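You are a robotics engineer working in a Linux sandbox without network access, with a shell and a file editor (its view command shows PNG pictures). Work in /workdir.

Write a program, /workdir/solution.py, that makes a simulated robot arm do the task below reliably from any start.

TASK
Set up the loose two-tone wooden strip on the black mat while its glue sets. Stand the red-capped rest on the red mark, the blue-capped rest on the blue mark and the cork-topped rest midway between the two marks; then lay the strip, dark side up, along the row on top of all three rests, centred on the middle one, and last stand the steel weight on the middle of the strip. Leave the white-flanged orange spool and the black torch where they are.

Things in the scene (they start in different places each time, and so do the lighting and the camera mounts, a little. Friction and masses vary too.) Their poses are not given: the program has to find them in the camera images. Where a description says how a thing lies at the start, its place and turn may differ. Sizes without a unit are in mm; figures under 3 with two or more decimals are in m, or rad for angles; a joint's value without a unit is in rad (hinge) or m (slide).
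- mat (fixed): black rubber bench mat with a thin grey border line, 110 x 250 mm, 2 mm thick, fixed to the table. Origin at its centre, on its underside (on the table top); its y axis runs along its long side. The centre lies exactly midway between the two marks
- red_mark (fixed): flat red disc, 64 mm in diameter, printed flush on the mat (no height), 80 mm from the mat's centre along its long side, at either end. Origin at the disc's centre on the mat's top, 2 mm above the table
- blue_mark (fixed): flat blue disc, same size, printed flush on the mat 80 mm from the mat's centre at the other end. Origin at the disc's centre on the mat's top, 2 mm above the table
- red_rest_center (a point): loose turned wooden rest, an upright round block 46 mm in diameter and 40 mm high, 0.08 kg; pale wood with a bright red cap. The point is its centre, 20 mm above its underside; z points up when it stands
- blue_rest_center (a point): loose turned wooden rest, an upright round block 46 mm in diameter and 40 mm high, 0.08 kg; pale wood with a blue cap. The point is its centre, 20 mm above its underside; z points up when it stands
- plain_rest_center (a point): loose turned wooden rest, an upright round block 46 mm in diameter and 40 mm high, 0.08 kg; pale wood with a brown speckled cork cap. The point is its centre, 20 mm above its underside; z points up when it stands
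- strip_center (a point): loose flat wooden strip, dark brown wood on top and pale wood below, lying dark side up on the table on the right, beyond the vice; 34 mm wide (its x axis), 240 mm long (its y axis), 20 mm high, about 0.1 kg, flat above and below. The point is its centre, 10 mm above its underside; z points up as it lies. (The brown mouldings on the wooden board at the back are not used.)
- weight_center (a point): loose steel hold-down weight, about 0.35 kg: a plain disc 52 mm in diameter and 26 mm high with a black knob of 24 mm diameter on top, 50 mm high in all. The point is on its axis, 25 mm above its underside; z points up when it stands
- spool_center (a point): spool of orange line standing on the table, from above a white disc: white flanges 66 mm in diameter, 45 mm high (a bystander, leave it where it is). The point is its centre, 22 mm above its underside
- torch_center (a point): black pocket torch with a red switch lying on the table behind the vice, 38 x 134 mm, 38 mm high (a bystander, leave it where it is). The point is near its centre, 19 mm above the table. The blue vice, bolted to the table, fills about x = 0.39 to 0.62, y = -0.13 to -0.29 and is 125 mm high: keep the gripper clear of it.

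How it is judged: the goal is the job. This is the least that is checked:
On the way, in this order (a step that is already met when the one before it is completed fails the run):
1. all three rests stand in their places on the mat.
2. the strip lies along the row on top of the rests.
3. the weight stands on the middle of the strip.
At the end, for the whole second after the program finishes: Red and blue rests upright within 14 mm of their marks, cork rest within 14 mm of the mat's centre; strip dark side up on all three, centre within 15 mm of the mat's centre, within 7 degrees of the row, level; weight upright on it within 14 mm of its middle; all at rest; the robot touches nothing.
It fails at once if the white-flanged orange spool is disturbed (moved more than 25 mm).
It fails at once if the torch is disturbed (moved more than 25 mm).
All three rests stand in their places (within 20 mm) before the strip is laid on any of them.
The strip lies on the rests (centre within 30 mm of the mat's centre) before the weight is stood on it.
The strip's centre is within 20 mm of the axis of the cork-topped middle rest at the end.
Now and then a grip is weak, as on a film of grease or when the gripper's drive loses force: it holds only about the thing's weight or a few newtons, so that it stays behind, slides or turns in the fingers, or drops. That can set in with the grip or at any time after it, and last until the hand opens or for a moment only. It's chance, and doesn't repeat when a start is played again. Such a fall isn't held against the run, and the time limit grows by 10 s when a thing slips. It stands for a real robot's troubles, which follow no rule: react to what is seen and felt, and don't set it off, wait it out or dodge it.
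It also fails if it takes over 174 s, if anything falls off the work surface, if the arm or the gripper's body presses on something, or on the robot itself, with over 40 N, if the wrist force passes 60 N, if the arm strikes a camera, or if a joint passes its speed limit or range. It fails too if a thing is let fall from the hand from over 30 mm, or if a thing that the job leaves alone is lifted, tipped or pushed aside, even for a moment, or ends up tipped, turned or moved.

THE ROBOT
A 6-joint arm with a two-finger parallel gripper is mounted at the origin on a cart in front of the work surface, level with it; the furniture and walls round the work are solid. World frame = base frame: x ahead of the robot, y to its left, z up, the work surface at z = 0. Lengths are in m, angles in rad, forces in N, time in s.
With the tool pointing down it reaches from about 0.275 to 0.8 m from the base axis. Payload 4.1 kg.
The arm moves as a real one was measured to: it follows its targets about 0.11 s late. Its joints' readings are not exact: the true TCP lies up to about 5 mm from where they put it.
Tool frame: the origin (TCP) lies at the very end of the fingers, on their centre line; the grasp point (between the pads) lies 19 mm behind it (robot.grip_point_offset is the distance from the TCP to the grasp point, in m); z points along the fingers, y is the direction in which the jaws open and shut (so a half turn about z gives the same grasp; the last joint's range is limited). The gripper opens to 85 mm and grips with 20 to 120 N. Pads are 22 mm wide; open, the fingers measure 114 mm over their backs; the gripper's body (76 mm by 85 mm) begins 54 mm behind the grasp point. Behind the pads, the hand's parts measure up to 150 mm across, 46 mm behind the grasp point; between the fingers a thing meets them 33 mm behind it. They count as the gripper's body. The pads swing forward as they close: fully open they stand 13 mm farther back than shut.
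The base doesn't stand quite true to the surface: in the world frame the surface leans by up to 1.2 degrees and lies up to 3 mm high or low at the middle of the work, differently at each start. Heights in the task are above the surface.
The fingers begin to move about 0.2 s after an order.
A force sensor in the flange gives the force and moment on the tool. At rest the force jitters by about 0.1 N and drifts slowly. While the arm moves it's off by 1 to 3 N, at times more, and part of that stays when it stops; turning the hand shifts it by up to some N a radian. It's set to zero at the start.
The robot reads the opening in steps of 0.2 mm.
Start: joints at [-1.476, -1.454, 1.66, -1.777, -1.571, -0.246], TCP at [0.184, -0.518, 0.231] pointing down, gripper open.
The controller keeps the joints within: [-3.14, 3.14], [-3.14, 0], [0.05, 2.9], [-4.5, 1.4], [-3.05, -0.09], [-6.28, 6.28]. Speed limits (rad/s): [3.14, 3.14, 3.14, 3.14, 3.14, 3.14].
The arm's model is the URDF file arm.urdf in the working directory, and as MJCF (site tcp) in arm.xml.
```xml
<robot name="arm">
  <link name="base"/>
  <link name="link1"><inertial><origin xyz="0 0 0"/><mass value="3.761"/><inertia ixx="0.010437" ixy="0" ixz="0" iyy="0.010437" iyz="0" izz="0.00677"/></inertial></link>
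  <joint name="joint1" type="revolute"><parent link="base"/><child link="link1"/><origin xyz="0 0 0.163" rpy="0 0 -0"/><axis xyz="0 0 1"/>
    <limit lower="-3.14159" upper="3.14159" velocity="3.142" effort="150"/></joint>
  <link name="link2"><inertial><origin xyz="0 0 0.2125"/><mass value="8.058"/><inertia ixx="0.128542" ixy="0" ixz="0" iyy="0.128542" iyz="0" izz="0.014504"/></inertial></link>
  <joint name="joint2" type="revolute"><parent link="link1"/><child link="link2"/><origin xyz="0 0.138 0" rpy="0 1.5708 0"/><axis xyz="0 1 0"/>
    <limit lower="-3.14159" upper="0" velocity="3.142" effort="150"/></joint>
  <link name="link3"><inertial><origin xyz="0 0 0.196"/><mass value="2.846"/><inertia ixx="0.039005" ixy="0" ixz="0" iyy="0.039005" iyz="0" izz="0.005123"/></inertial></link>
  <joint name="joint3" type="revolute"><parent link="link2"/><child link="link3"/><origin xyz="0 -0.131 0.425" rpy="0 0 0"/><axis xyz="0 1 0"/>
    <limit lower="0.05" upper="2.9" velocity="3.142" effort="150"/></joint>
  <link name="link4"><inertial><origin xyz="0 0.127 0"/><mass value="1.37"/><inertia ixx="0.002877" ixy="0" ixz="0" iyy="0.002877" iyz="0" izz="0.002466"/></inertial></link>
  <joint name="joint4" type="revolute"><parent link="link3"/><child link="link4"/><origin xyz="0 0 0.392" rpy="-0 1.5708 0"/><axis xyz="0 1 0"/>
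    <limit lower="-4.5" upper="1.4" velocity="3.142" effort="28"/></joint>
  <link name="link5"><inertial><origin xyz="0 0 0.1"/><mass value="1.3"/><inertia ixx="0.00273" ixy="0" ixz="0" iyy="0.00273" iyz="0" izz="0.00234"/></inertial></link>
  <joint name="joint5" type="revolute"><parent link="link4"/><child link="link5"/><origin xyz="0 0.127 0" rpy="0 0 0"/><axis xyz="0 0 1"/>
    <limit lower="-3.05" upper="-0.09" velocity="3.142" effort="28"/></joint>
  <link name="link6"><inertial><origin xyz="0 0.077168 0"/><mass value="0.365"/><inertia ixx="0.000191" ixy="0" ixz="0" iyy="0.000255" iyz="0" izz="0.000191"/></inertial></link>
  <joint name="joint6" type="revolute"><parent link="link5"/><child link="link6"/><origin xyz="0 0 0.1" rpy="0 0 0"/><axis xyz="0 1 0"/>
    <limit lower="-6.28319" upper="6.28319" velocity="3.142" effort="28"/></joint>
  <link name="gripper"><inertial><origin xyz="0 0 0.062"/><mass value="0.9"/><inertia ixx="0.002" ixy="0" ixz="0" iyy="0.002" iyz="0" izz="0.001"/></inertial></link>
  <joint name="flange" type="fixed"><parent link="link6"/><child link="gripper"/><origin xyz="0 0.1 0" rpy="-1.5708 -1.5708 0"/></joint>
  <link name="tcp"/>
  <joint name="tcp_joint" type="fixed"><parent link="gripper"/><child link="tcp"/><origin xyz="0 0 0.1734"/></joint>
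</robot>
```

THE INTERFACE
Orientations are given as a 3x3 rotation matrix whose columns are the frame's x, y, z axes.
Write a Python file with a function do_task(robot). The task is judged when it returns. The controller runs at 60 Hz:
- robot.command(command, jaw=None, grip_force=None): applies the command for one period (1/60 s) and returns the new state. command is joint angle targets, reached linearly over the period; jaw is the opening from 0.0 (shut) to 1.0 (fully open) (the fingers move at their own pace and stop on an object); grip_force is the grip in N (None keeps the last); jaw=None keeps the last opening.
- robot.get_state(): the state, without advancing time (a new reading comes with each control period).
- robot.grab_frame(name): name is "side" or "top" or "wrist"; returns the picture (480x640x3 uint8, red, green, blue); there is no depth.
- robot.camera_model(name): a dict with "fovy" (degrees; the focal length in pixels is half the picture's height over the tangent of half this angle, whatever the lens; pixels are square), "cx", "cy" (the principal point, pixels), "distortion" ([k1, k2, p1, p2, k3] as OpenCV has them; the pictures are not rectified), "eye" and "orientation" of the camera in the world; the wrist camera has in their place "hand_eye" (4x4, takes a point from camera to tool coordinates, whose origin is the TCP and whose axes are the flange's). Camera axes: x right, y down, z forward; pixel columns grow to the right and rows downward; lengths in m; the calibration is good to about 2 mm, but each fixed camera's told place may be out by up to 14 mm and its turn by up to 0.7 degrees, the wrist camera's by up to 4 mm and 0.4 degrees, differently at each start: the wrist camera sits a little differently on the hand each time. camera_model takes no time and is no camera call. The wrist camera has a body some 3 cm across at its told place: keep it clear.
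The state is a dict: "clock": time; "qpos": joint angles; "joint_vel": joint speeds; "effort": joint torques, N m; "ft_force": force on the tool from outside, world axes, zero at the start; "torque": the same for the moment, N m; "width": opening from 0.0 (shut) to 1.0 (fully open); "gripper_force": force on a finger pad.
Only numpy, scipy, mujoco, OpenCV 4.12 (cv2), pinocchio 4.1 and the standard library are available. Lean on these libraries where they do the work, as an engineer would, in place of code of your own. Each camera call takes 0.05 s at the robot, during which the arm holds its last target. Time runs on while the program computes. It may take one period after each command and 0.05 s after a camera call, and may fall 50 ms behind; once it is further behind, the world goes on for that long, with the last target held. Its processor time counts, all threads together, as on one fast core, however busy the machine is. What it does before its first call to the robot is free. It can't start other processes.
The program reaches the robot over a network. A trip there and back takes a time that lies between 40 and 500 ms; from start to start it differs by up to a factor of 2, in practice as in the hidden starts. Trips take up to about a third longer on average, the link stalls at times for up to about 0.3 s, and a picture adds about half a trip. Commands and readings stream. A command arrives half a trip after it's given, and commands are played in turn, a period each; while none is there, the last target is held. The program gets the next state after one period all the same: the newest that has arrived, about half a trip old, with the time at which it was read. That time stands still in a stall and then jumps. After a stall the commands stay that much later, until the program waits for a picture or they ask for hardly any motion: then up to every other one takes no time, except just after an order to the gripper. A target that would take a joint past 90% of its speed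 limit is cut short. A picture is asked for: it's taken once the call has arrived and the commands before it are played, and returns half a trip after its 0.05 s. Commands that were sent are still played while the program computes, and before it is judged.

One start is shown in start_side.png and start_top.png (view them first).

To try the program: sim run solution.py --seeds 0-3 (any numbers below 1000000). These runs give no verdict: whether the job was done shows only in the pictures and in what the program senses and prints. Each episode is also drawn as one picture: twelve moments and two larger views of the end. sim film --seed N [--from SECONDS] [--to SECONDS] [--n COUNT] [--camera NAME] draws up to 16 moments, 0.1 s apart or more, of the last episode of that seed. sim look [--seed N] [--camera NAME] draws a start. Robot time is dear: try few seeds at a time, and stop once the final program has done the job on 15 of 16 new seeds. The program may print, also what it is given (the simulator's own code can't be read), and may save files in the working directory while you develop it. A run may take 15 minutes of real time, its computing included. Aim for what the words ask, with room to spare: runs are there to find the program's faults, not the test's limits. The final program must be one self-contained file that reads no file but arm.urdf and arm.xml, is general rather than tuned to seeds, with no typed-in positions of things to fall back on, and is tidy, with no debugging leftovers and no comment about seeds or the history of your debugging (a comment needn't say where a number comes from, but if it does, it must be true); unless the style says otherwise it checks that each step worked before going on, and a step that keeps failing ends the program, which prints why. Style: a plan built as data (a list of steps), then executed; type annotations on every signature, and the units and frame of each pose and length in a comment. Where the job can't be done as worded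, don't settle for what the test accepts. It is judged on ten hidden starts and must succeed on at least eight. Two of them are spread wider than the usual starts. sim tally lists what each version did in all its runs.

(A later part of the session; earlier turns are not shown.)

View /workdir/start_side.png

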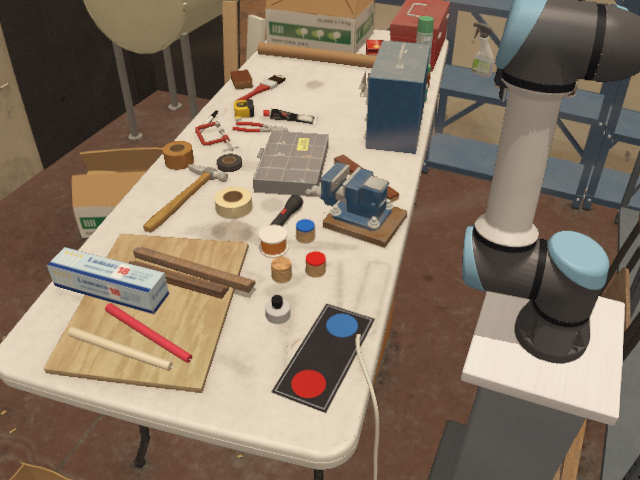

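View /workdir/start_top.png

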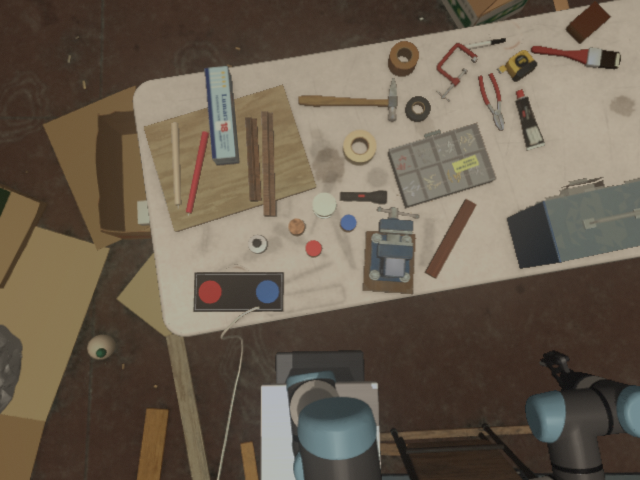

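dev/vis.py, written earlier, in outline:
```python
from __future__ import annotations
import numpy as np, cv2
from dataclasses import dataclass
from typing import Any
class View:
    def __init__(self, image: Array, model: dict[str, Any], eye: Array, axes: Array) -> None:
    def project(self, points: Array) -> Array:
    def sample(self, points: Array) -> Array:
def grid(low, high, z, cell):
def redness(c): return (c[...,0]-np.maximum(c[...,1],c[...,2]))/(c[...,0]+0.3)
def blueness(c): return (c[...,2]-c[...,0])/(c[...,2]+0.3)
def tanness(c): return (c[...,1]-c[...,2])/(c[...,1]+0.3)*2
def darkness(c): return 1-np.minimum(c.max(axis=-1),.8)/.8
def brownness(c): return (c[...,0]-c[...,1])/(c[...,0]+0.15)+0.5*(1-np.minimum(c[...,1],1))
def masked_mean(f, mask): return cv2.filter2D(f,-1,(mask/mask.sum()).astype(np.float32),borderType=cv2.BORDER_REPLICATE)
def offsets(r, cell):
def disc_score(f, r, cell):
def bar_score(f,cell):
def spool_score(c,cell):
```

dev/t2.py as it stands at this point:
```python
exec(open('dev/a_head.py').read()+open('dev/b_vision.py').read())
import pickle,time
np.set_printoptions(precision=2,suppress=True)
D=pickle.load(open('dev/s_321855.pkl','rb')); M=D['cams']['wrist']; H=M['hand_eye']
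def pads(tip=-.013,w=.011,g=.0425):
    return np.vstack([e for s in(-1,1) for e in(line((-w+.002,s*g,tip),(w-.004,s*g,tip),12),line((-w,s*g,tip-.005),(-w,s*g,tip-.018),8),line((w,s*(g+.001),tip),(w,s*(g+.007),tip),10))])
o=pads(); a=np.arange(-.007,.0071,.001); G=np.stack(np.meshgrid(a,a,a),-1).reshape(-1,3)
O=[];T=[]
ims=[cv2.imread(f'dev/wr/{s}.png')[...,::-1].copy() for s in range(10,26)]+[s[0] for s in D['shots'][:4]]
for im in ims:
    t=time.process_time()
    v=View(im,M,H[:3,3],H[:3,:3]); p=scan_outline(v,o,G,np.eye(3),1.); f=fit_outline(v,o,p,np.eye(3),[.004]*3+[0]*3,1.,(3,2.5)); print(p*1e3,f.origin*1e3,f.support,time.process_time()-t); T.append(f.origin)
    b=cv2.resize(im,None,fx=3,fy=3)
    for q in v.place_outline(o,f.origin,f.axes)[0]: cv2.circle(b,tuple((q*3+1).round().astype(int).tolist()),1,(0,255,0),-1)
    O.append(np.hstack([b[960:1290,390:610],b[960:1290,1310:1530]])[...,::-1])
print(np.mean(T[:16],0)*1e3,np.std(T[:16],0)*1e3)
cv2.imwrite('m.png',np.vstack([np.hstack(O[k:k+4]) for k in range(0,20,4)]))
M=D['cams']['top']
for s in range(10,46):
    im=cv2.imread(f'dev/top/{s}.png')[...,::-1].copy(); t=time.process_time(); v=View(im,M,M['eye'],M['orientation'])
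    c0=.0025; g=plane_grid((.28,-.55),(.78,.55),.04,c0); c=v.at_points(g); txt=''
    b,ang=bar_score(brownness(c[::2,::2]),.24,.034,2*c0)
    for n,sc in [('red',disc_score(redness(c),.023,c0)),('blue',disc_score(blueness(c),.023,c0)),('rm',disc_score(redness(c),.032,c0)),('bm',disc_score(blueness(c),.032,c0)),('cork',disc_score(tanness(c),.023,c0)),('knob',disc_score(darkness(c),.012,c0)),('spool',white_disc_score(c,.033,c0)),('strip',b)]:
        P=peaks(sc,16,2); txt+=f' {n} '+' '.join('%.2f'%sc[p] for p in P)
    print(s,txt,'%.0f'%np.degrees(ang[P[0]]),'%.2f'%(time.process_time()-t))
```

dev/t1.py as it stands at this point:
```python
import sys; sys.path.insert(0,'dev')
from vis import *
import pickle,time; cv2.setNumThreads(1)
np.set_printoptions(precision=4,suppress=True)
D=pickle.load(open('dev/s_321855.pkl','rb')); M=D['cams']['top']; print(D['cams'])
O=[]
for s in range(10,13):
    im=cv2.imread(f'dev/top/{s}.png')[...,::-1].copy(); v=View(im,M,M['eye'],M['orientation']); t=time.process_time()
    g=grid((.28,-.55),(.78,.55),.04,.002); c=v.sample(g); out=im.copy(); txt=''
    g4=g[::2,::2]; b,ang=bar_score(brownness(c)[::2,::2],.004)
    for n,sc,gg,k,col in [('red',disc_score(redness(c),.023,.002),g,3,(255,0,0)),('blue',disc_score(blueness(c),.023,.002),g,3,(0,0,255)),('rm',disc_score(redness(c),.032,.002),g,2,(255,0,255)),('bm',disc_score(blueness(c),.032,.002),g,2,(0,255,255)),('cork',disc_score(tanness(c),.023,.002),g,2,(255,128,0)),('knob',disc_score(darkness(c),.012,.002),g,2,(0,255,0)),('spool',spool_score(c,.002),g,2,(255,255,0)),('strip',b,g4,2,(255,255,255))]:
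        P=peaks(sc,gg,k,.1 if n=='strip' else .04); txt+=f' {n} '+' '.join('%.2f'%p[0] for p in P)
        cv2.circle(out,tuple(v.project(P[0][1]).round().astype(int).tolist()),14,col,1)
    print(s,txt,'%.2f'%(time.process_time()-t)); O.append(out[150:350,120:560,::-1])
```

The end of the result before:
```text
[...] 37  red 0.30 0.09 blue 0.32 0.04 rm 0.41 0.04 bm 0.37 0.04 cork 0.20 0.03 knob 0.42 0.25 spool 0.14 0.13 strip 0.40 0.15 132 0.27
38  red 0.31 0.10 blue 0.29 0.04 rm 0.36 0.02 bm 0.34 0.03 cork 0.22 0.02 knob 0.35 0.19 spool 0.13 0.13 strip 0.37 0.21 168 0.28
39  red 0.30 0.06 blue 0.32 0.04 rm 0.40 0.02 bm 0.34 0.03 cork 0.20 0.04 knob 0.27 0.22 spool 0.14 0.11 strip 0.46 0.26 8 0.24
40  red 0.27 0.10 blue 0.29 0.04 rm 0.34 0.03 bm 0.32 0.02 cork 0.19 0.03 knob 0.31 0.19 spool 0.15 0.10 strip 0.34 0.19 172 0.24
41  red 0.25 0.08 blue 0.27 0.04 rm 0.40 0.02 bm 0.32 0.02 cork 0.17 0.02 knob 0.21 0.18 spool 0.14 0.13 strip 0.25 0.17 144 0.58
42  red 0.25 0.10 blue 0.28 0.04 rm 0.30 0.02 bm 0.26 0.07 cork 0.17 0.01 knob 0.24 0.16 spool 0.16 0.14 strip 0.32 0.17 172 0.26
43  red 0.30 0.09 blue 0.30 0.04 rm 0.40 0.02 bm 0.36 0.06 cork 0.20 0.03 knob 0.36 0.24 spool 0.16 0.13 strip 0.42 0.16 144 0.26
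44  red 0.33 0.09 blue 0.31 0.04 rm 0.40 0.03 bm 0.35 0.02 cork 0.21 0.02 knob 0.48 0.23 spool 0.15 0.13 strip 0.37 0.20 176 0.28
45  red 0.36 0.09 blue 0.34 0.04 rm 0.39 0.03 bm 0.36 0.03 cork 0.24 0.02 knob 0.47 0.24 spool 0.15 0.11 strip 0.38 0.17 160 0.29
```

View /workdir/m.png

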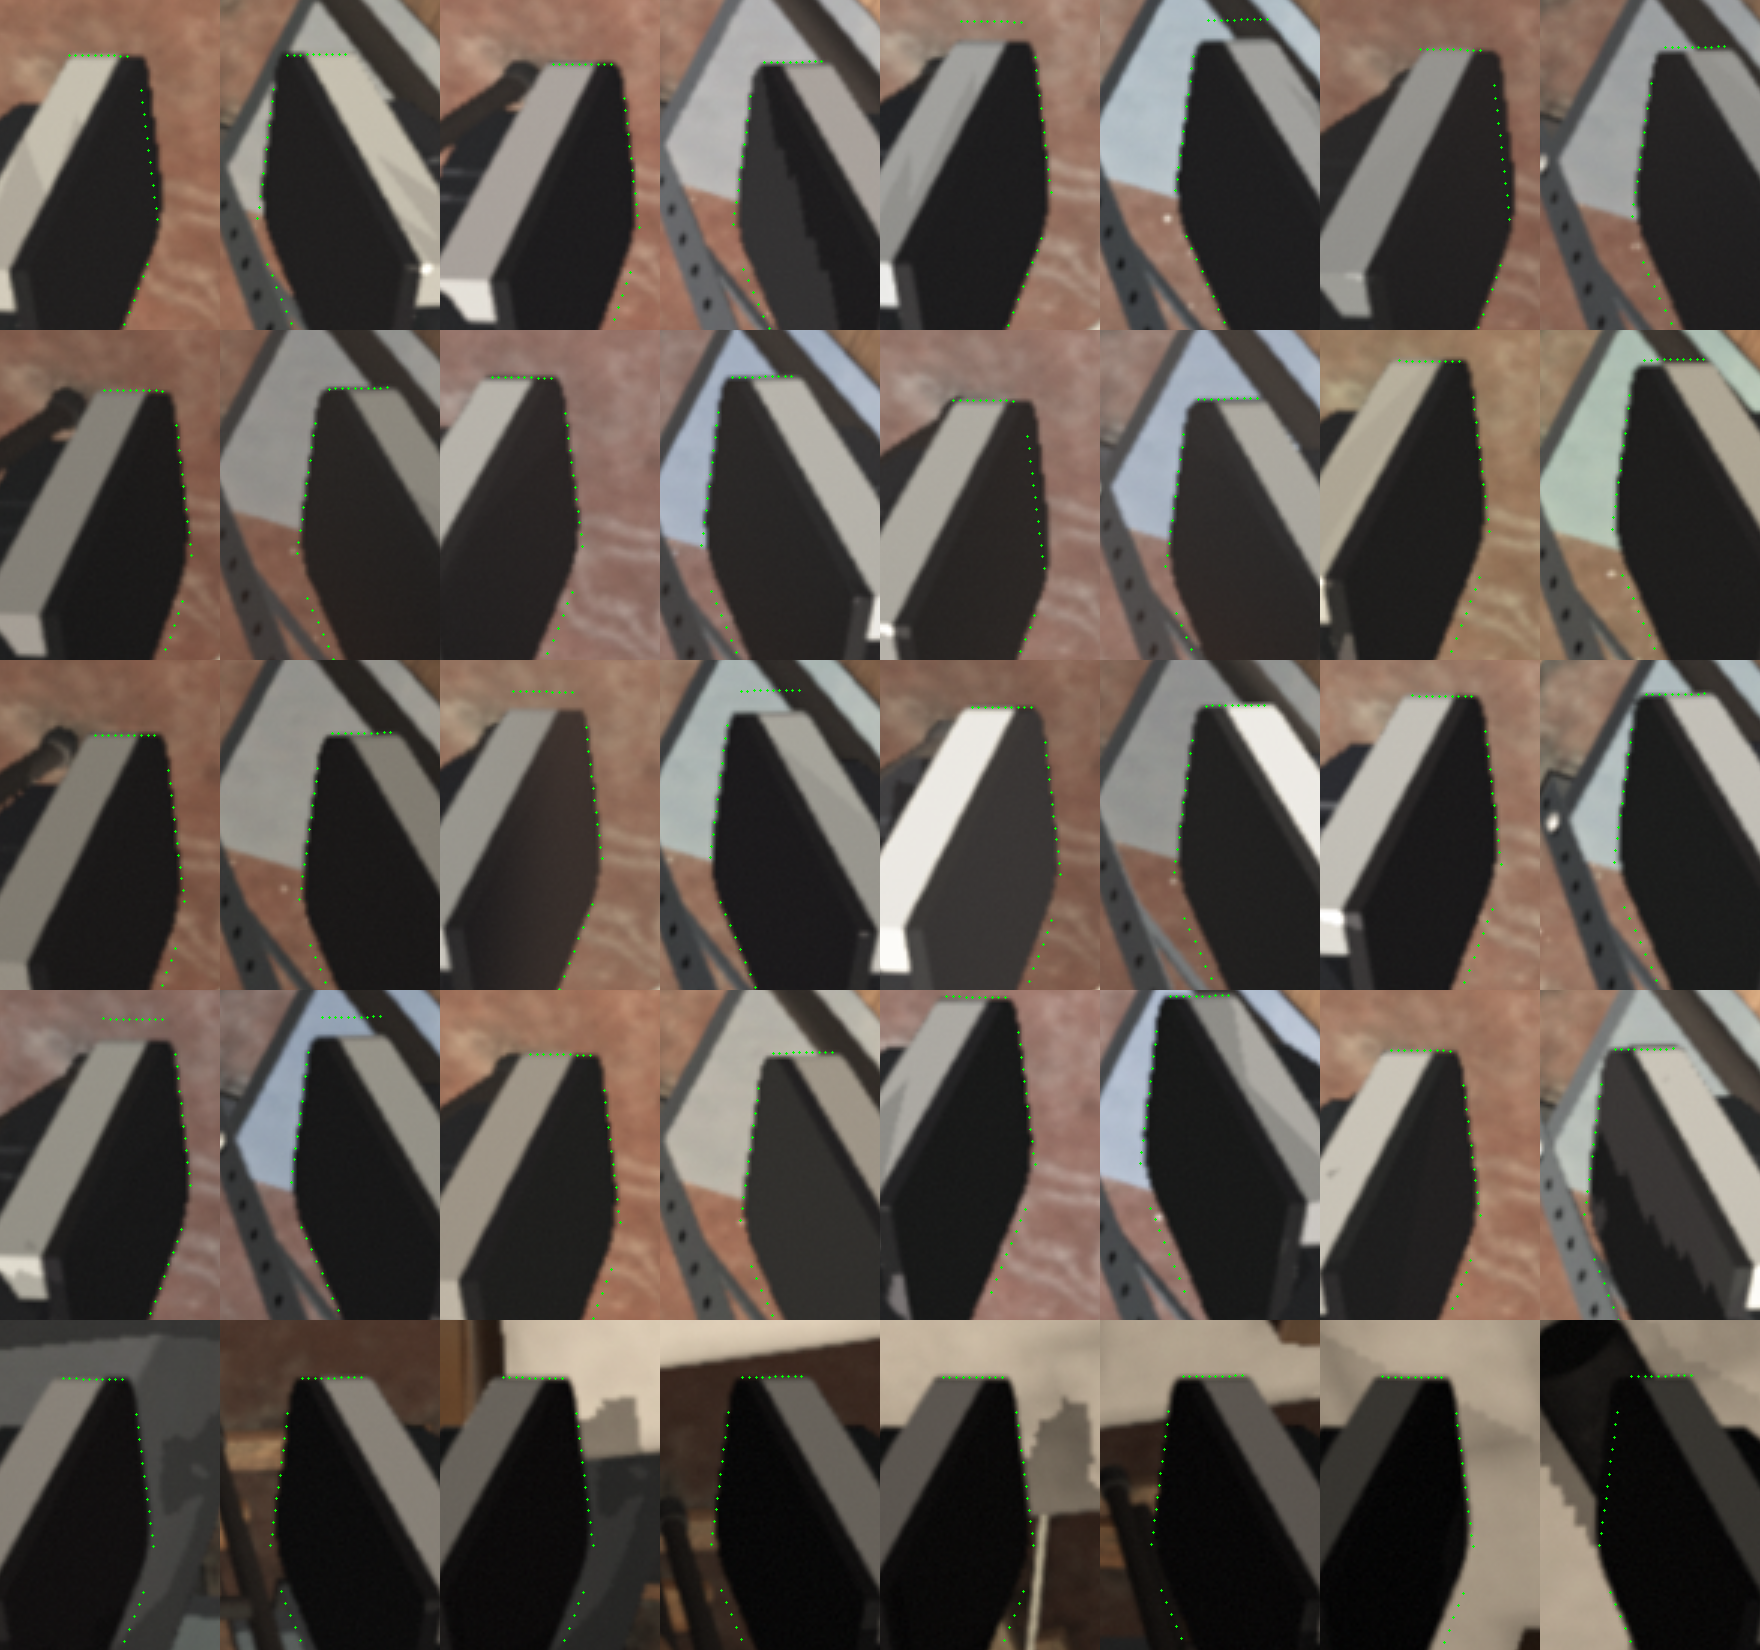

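```bash
cd /workdir; for s in $(seq 26 57); do f=$(sim look --seed $s --camera wrist | awk '{print $2}'); mv $f dev/wr/$s.png; done; for s in $(seq 46 93); do f=$(sim look --seed $s --camera top | awk '{print $2}'); mv $f dev/top/$s.png; done
cat > dev/t3.py <<'E'
exec(open('dev/a_head.py').read()+open('dev/b_vision.py').read())
import pickle,time,sys
sys.path.insert(0,'dev'); import vis
np.set_printoptions(precision=2,suppress=True)
D=pickle.load(open('dev/s_321855.pkl','rb')); M=D['cams']['wrist']; H=M['hand_eye']
def pads(tip=-.016,w=.0095,wb=-.011,g=.0425):
    return np.vstack([e for s in(-1,1) for e in(line((-.008,s*g,tip),(.006,s*g,tip),14),line((w,s*(g+.001),tip),(w,s*(g+.006),tip),10))])
o=pads(); a=np.arange(-.006,.0061,.001); G=np.stack(np.meshgrid(a,a,a),-1).reshape(-1,3);T=[]
for s in range(10,58):
    im=cv2.imread(f'dev/wr/{s}.png')[...,::-1].copy()
    v=View(im,M,H[:3,3],H[:3,:3]); p=scan_outline(v,o,G,np.eye(3),1.); f=fit_outline(v,o,p,np.eye(3),[.004]*3+[0]*3,1.,(3,2.5)); T.append(np.r_[f.origin*1e3,f.support])
T=np.array(T); print(T.T, T.mean(0),T.std(0),np.linalg.norm(T[:,:3]-T.mean(0)[:3],axis=1))
M=D['cams']['top']; L={}
for s in range(10,94):
    im=cv2.imread(f'dev/top/{s}.png')[...,::-1].copy(); v=View(im,M,M['eye'],M['orientation'])
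    g=plane_grid((.36,-.15),(.76,.25),.04,.0025); c=v.at_points(g)
    L[s]=[vis.peaks(x,g,1)[0][1] for x in (vis.disc_score(vis.darkness(c),.012,.0025),vis.spool_score(c,.0025))]
pickle.dump(L,open('dev/lab.pkl','wb'))
O=[]
for s in range(46,94):
    im=cv2.imread(f'dev/top/{s}.png')
    for p,c in zip(L[s],[(0,255,0),(0,255,255)]): cv2.circle(im,tuple(v.project(p).round().astype(int).tolist()),15,c,1)
    O.append(im[160:330,130:530])
cv2.imwrite('m.png',np.vstack([np.hstack(O[k:k+4]) for k in range(0,48,4)]))
E
OPENBLAS_NUM_THREADS=1 python dev/t3.py
```

View /workdir/m.png

```text
[[-2.17 -2.72  1.84  0.49 -1.24  1.24 -1.5   2.69 -1.7  -0.5   0.68  1.71
  -1.02 -0.22  3.54 -1.49 -2.71  0.48  2.01 -1.93 -2.04  2.62  0.87  3.89
  -2.1  -2.15  0.71 -0.89 -1.41  1.91 -0.45  2.83 -0.06  3.39  0.13 -1.69
   3.05  1.77  3.7   2.15  0.63  1.19 -2.48  1.09  0.33  2.85  2.86  2.73]
 [-2.33  1.4  -0.12  2.27  1.12 -3.39 -0.43 -0.39  0.81 -1.82  0.38  0.38
   0.75  0.63 -2.81 -2.3  -0.64  2.63 -1.47  0.57  0.26  3.12 -0.31  0.31
  -1.32  0.95  1.69 -0.72  0.96  1.92 -2.45  0.2  -1.37  0.17 -2.33  0.03
  -0.08 -0.26 -2.14  1.61  1.95 -1.03 -0.18 -0.4  -1.88 -0.69  1.43 -0.01]
 [ 3.27  2.58 -0.91 -0.2   0.82 -0.96 -0.74 -0.94 -1.34  1.47  0.04  0.53
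   2.73 -1.8   3.02  1.02  0.3   2.91  3.11 -0.47  3.09  1.1  -0.21  2.41
   0.85  4.07  3.44  3.98  0.24  1.59  4.36 -1.3   1.29  0.95 -1.3   2.54
   1.53  4.11  2.98  1.21  1.11  4.75  4.31  3.45  4.13 -0.9   3.08 -1.12]
 [ 0.94  1.    0.96  0.94  0.96  0.96  0.96  0.77  0.94  0.83  0.96  0.92
   0.9   0.88  0.85  0.81  0.98  0.96  0.9   0.75  0.96  0.92  0.88  0.9
   0.92  0.88  0.94  0.92  0.85  0.92  0.79  0.94  0.96  0.96  0.85  0.92
   0.88  0.92  0.85  0.94  0.98  0.96  0.88  0.83  0.96  0.83  0.96  0.98]] [ 0.48 -0.11  1.46  0.91] [1.96 1.48 1.88 0.06] [3.9  3.71 2.74 2.9  2.21 4.15 2.98 3.28 3.67 1.97 1.51 1.62 2.14 3.42
 4.37 2.98 3.43 3.1  2.63 3.16 3.02 3.89 1.73 3.57 2.91 3.85 2.69 2.93
 2.48 2.49 3.84 3.64 1.38 2.97 3.56 2.43 2.58 2.95 4.1  2.41 2.1  3.49
 4.11 2.1  3.21 3.39 3.26 3.43]
```

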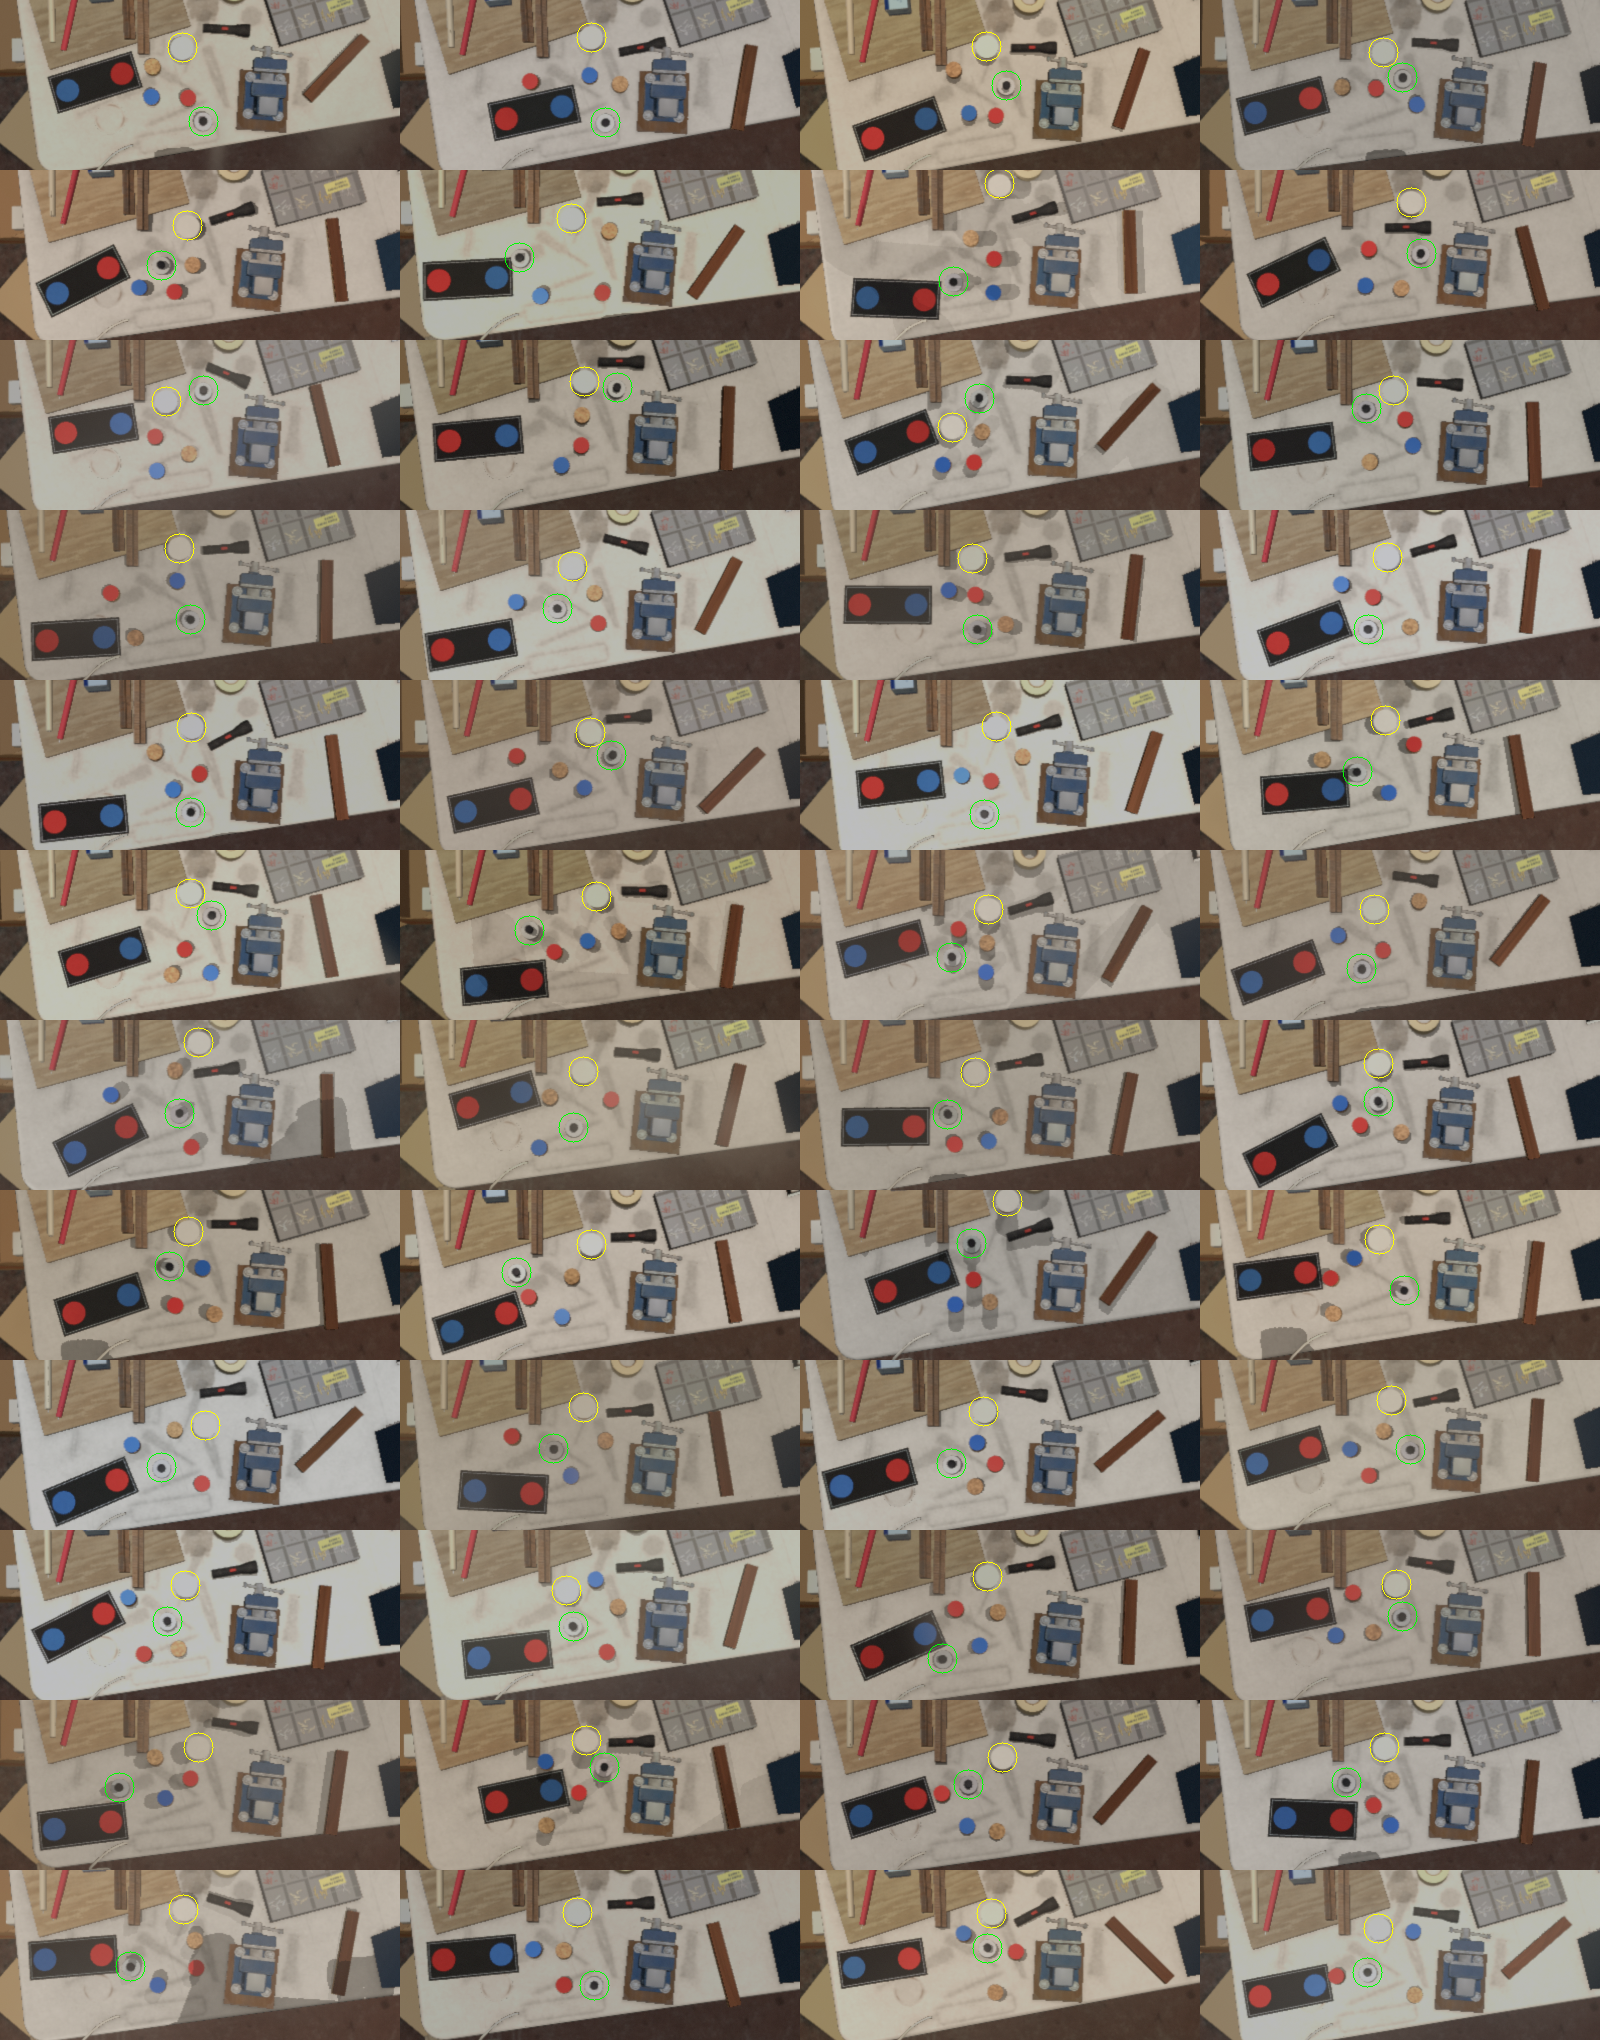

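```bash
cd /workdir; cat > dev/t4.py <<'E'
exec(open('dev/a_head.py').read()+open('dev/b_vision.py').read())
import pickle
D=pickle.load(open('dev/s_321855.pkl','rb'));M=D['cams']['top']; L=pickle.load(open('dev/lab.pkl','rb')); c0=.0025
g=plane_grid((.28,-.55),(.78,.55),.04,c0); C={s:View(cv2.imread(f'dev/top/{s}.png')[...,::-1].copy(),M,M['eye'],M['orientation']).at_points(g) for s in L}
def ev(name,f,k):
    r=[]
    for s,c in C.items():
        sc=f(c); d=np.linalg.norm(g-L[s][k],axis=-1); r.append((sc[d<.008].max(),sc[d>.02].max()))
    r=np.array(r); print(name,'true min %.3f false max %.3f'%(r[:,0].min(),r[:,1].max()),'worst margins',np.sort(r[:,0]-r[:,1])[:4].round(3))
def knob(c,r,w,a):
    d=darkness(c); sm=box_mean(d,.005,c0); out=ring(sm,r,c0); hue=box_mean(np.abs(c[...,0]-c[...,2]),.04,c0)
    return box_mean(d,.012,c0)-a*out.max(0)-(1-a)*out.mean(0)-w*hue
for r in(.018,.021):
  for w in (0,1,2):
    for a in (.5,1): ev(f'knob {r} {w} {a}',lambda c:knob(c,r,w,a),0)
def sp(c,cap,k,e):
    middle=box_mean(c,.04,c0); one=np.ones(3,np.float32)
    rim=np.abs(ring(c,.035,c0)-middle)@one; ins=np.abs(ring(c,.027,c0)-middle)@one
    return np.minimum(rim,cap).mean(0)-k*ins.mean(0)-box_spread(c,.04,c0)@one*e-np.maximum(.85-middle[...,1],0)
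for cap in(.1,.16,.25):
  for k,e in((1,0),(1,1),(2,0)): ev(f'spool {cap} {k} {e}',lambda c:sp(c,cap,k,e),1)
E
OPENBLAS_NUM_THREADS=1 python dev/t4.py
```

```text
knob 0.018 0 0.5 true min 0.269 false max 0.325 worst margins [0.06  0.079 0.087 0.093]
knob 0.018 0 1 true min 0.269 false max 0.243 worst margins [0.142 0.194 0.2   0.21 ]
knob 0.018 1 0.5 true min 0.221 false max 0.288 worst margins [0.07  0.088 0.096 0.106]
knob 0.018 1 1 true min 0.221 false max 0.186 worst margins [0.119 0.182 0.195 0.196]
knob 0.018 2 0.5 true min 0.174 false max 0.281 worst margins [0.031 0.042 0.068 0.068]
knob 0.018 2 1 true min 0.174 false max 0.180 worst margins [0.095 0.164 0.167 0.18 ]
knob 0.021 0 0.5 true min 0.269 false max 0.365 worst margins [-0.012  0.051  0.052  0.074]
knob 0.021 0 1 true min 0.269 false max 0.248 worst margins [0.129 0.154 0.208 0.209]
knob 0.021 1 0.5 true min 0.221 false max 0.302 worst margins [0.053 0.063 0.076 0.1  ]
knob 0.021 1 1 true min 0.221 false max 0.195 worst margins [0.107 0.189 0.192 0.201]
knob 0.021 2 0.5 true min 0.174 false max 0.295 worst margins [0.032 0.035 0.051 0.057]
knob 0.021 2 1 true min 0.174 false max 0.190 worst margins [0.084 0.168 0.17  0.171]
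spool 0.1 1 0 true min 0.062 false max 0.060 worst margins [0.018 0.025 0.026 0.027]
spool 0.1 1 1 true min 0.050 false max 0.046 worst margins [0.029 0.031 0.031 0.031]
spool 0.1 2 0 true min 0.047 false max 0.046 worst margins [0.016 0.024 0.031 0.032]
spool 0.16 1 0 true min 0.106 false max 0.099 worst margins [0.007 0.027 0.03  0.031]
spool 0.16 1 1 true min 0.095 false max 0.080 worst margins [0.031 0.033 0.036 0.046]
spool 0.16 2 0 true min 0.092 false max 0.078 worst margins [0.034 0.047 0.047 0.048]
spool 0.25 1 0 true min 0.147 false max 0.182 worst margins [-0.004  0.017  0.017  0.021]
spool 0.25 1 1 true min 0.139 false max 0.150 worst margins [0.019 0.037 0.038 0.04 ]
spool 0.25 2 0 true min 0.139 false max 0.119 worst margins [0.045 0.049 0.051 0.057]
```

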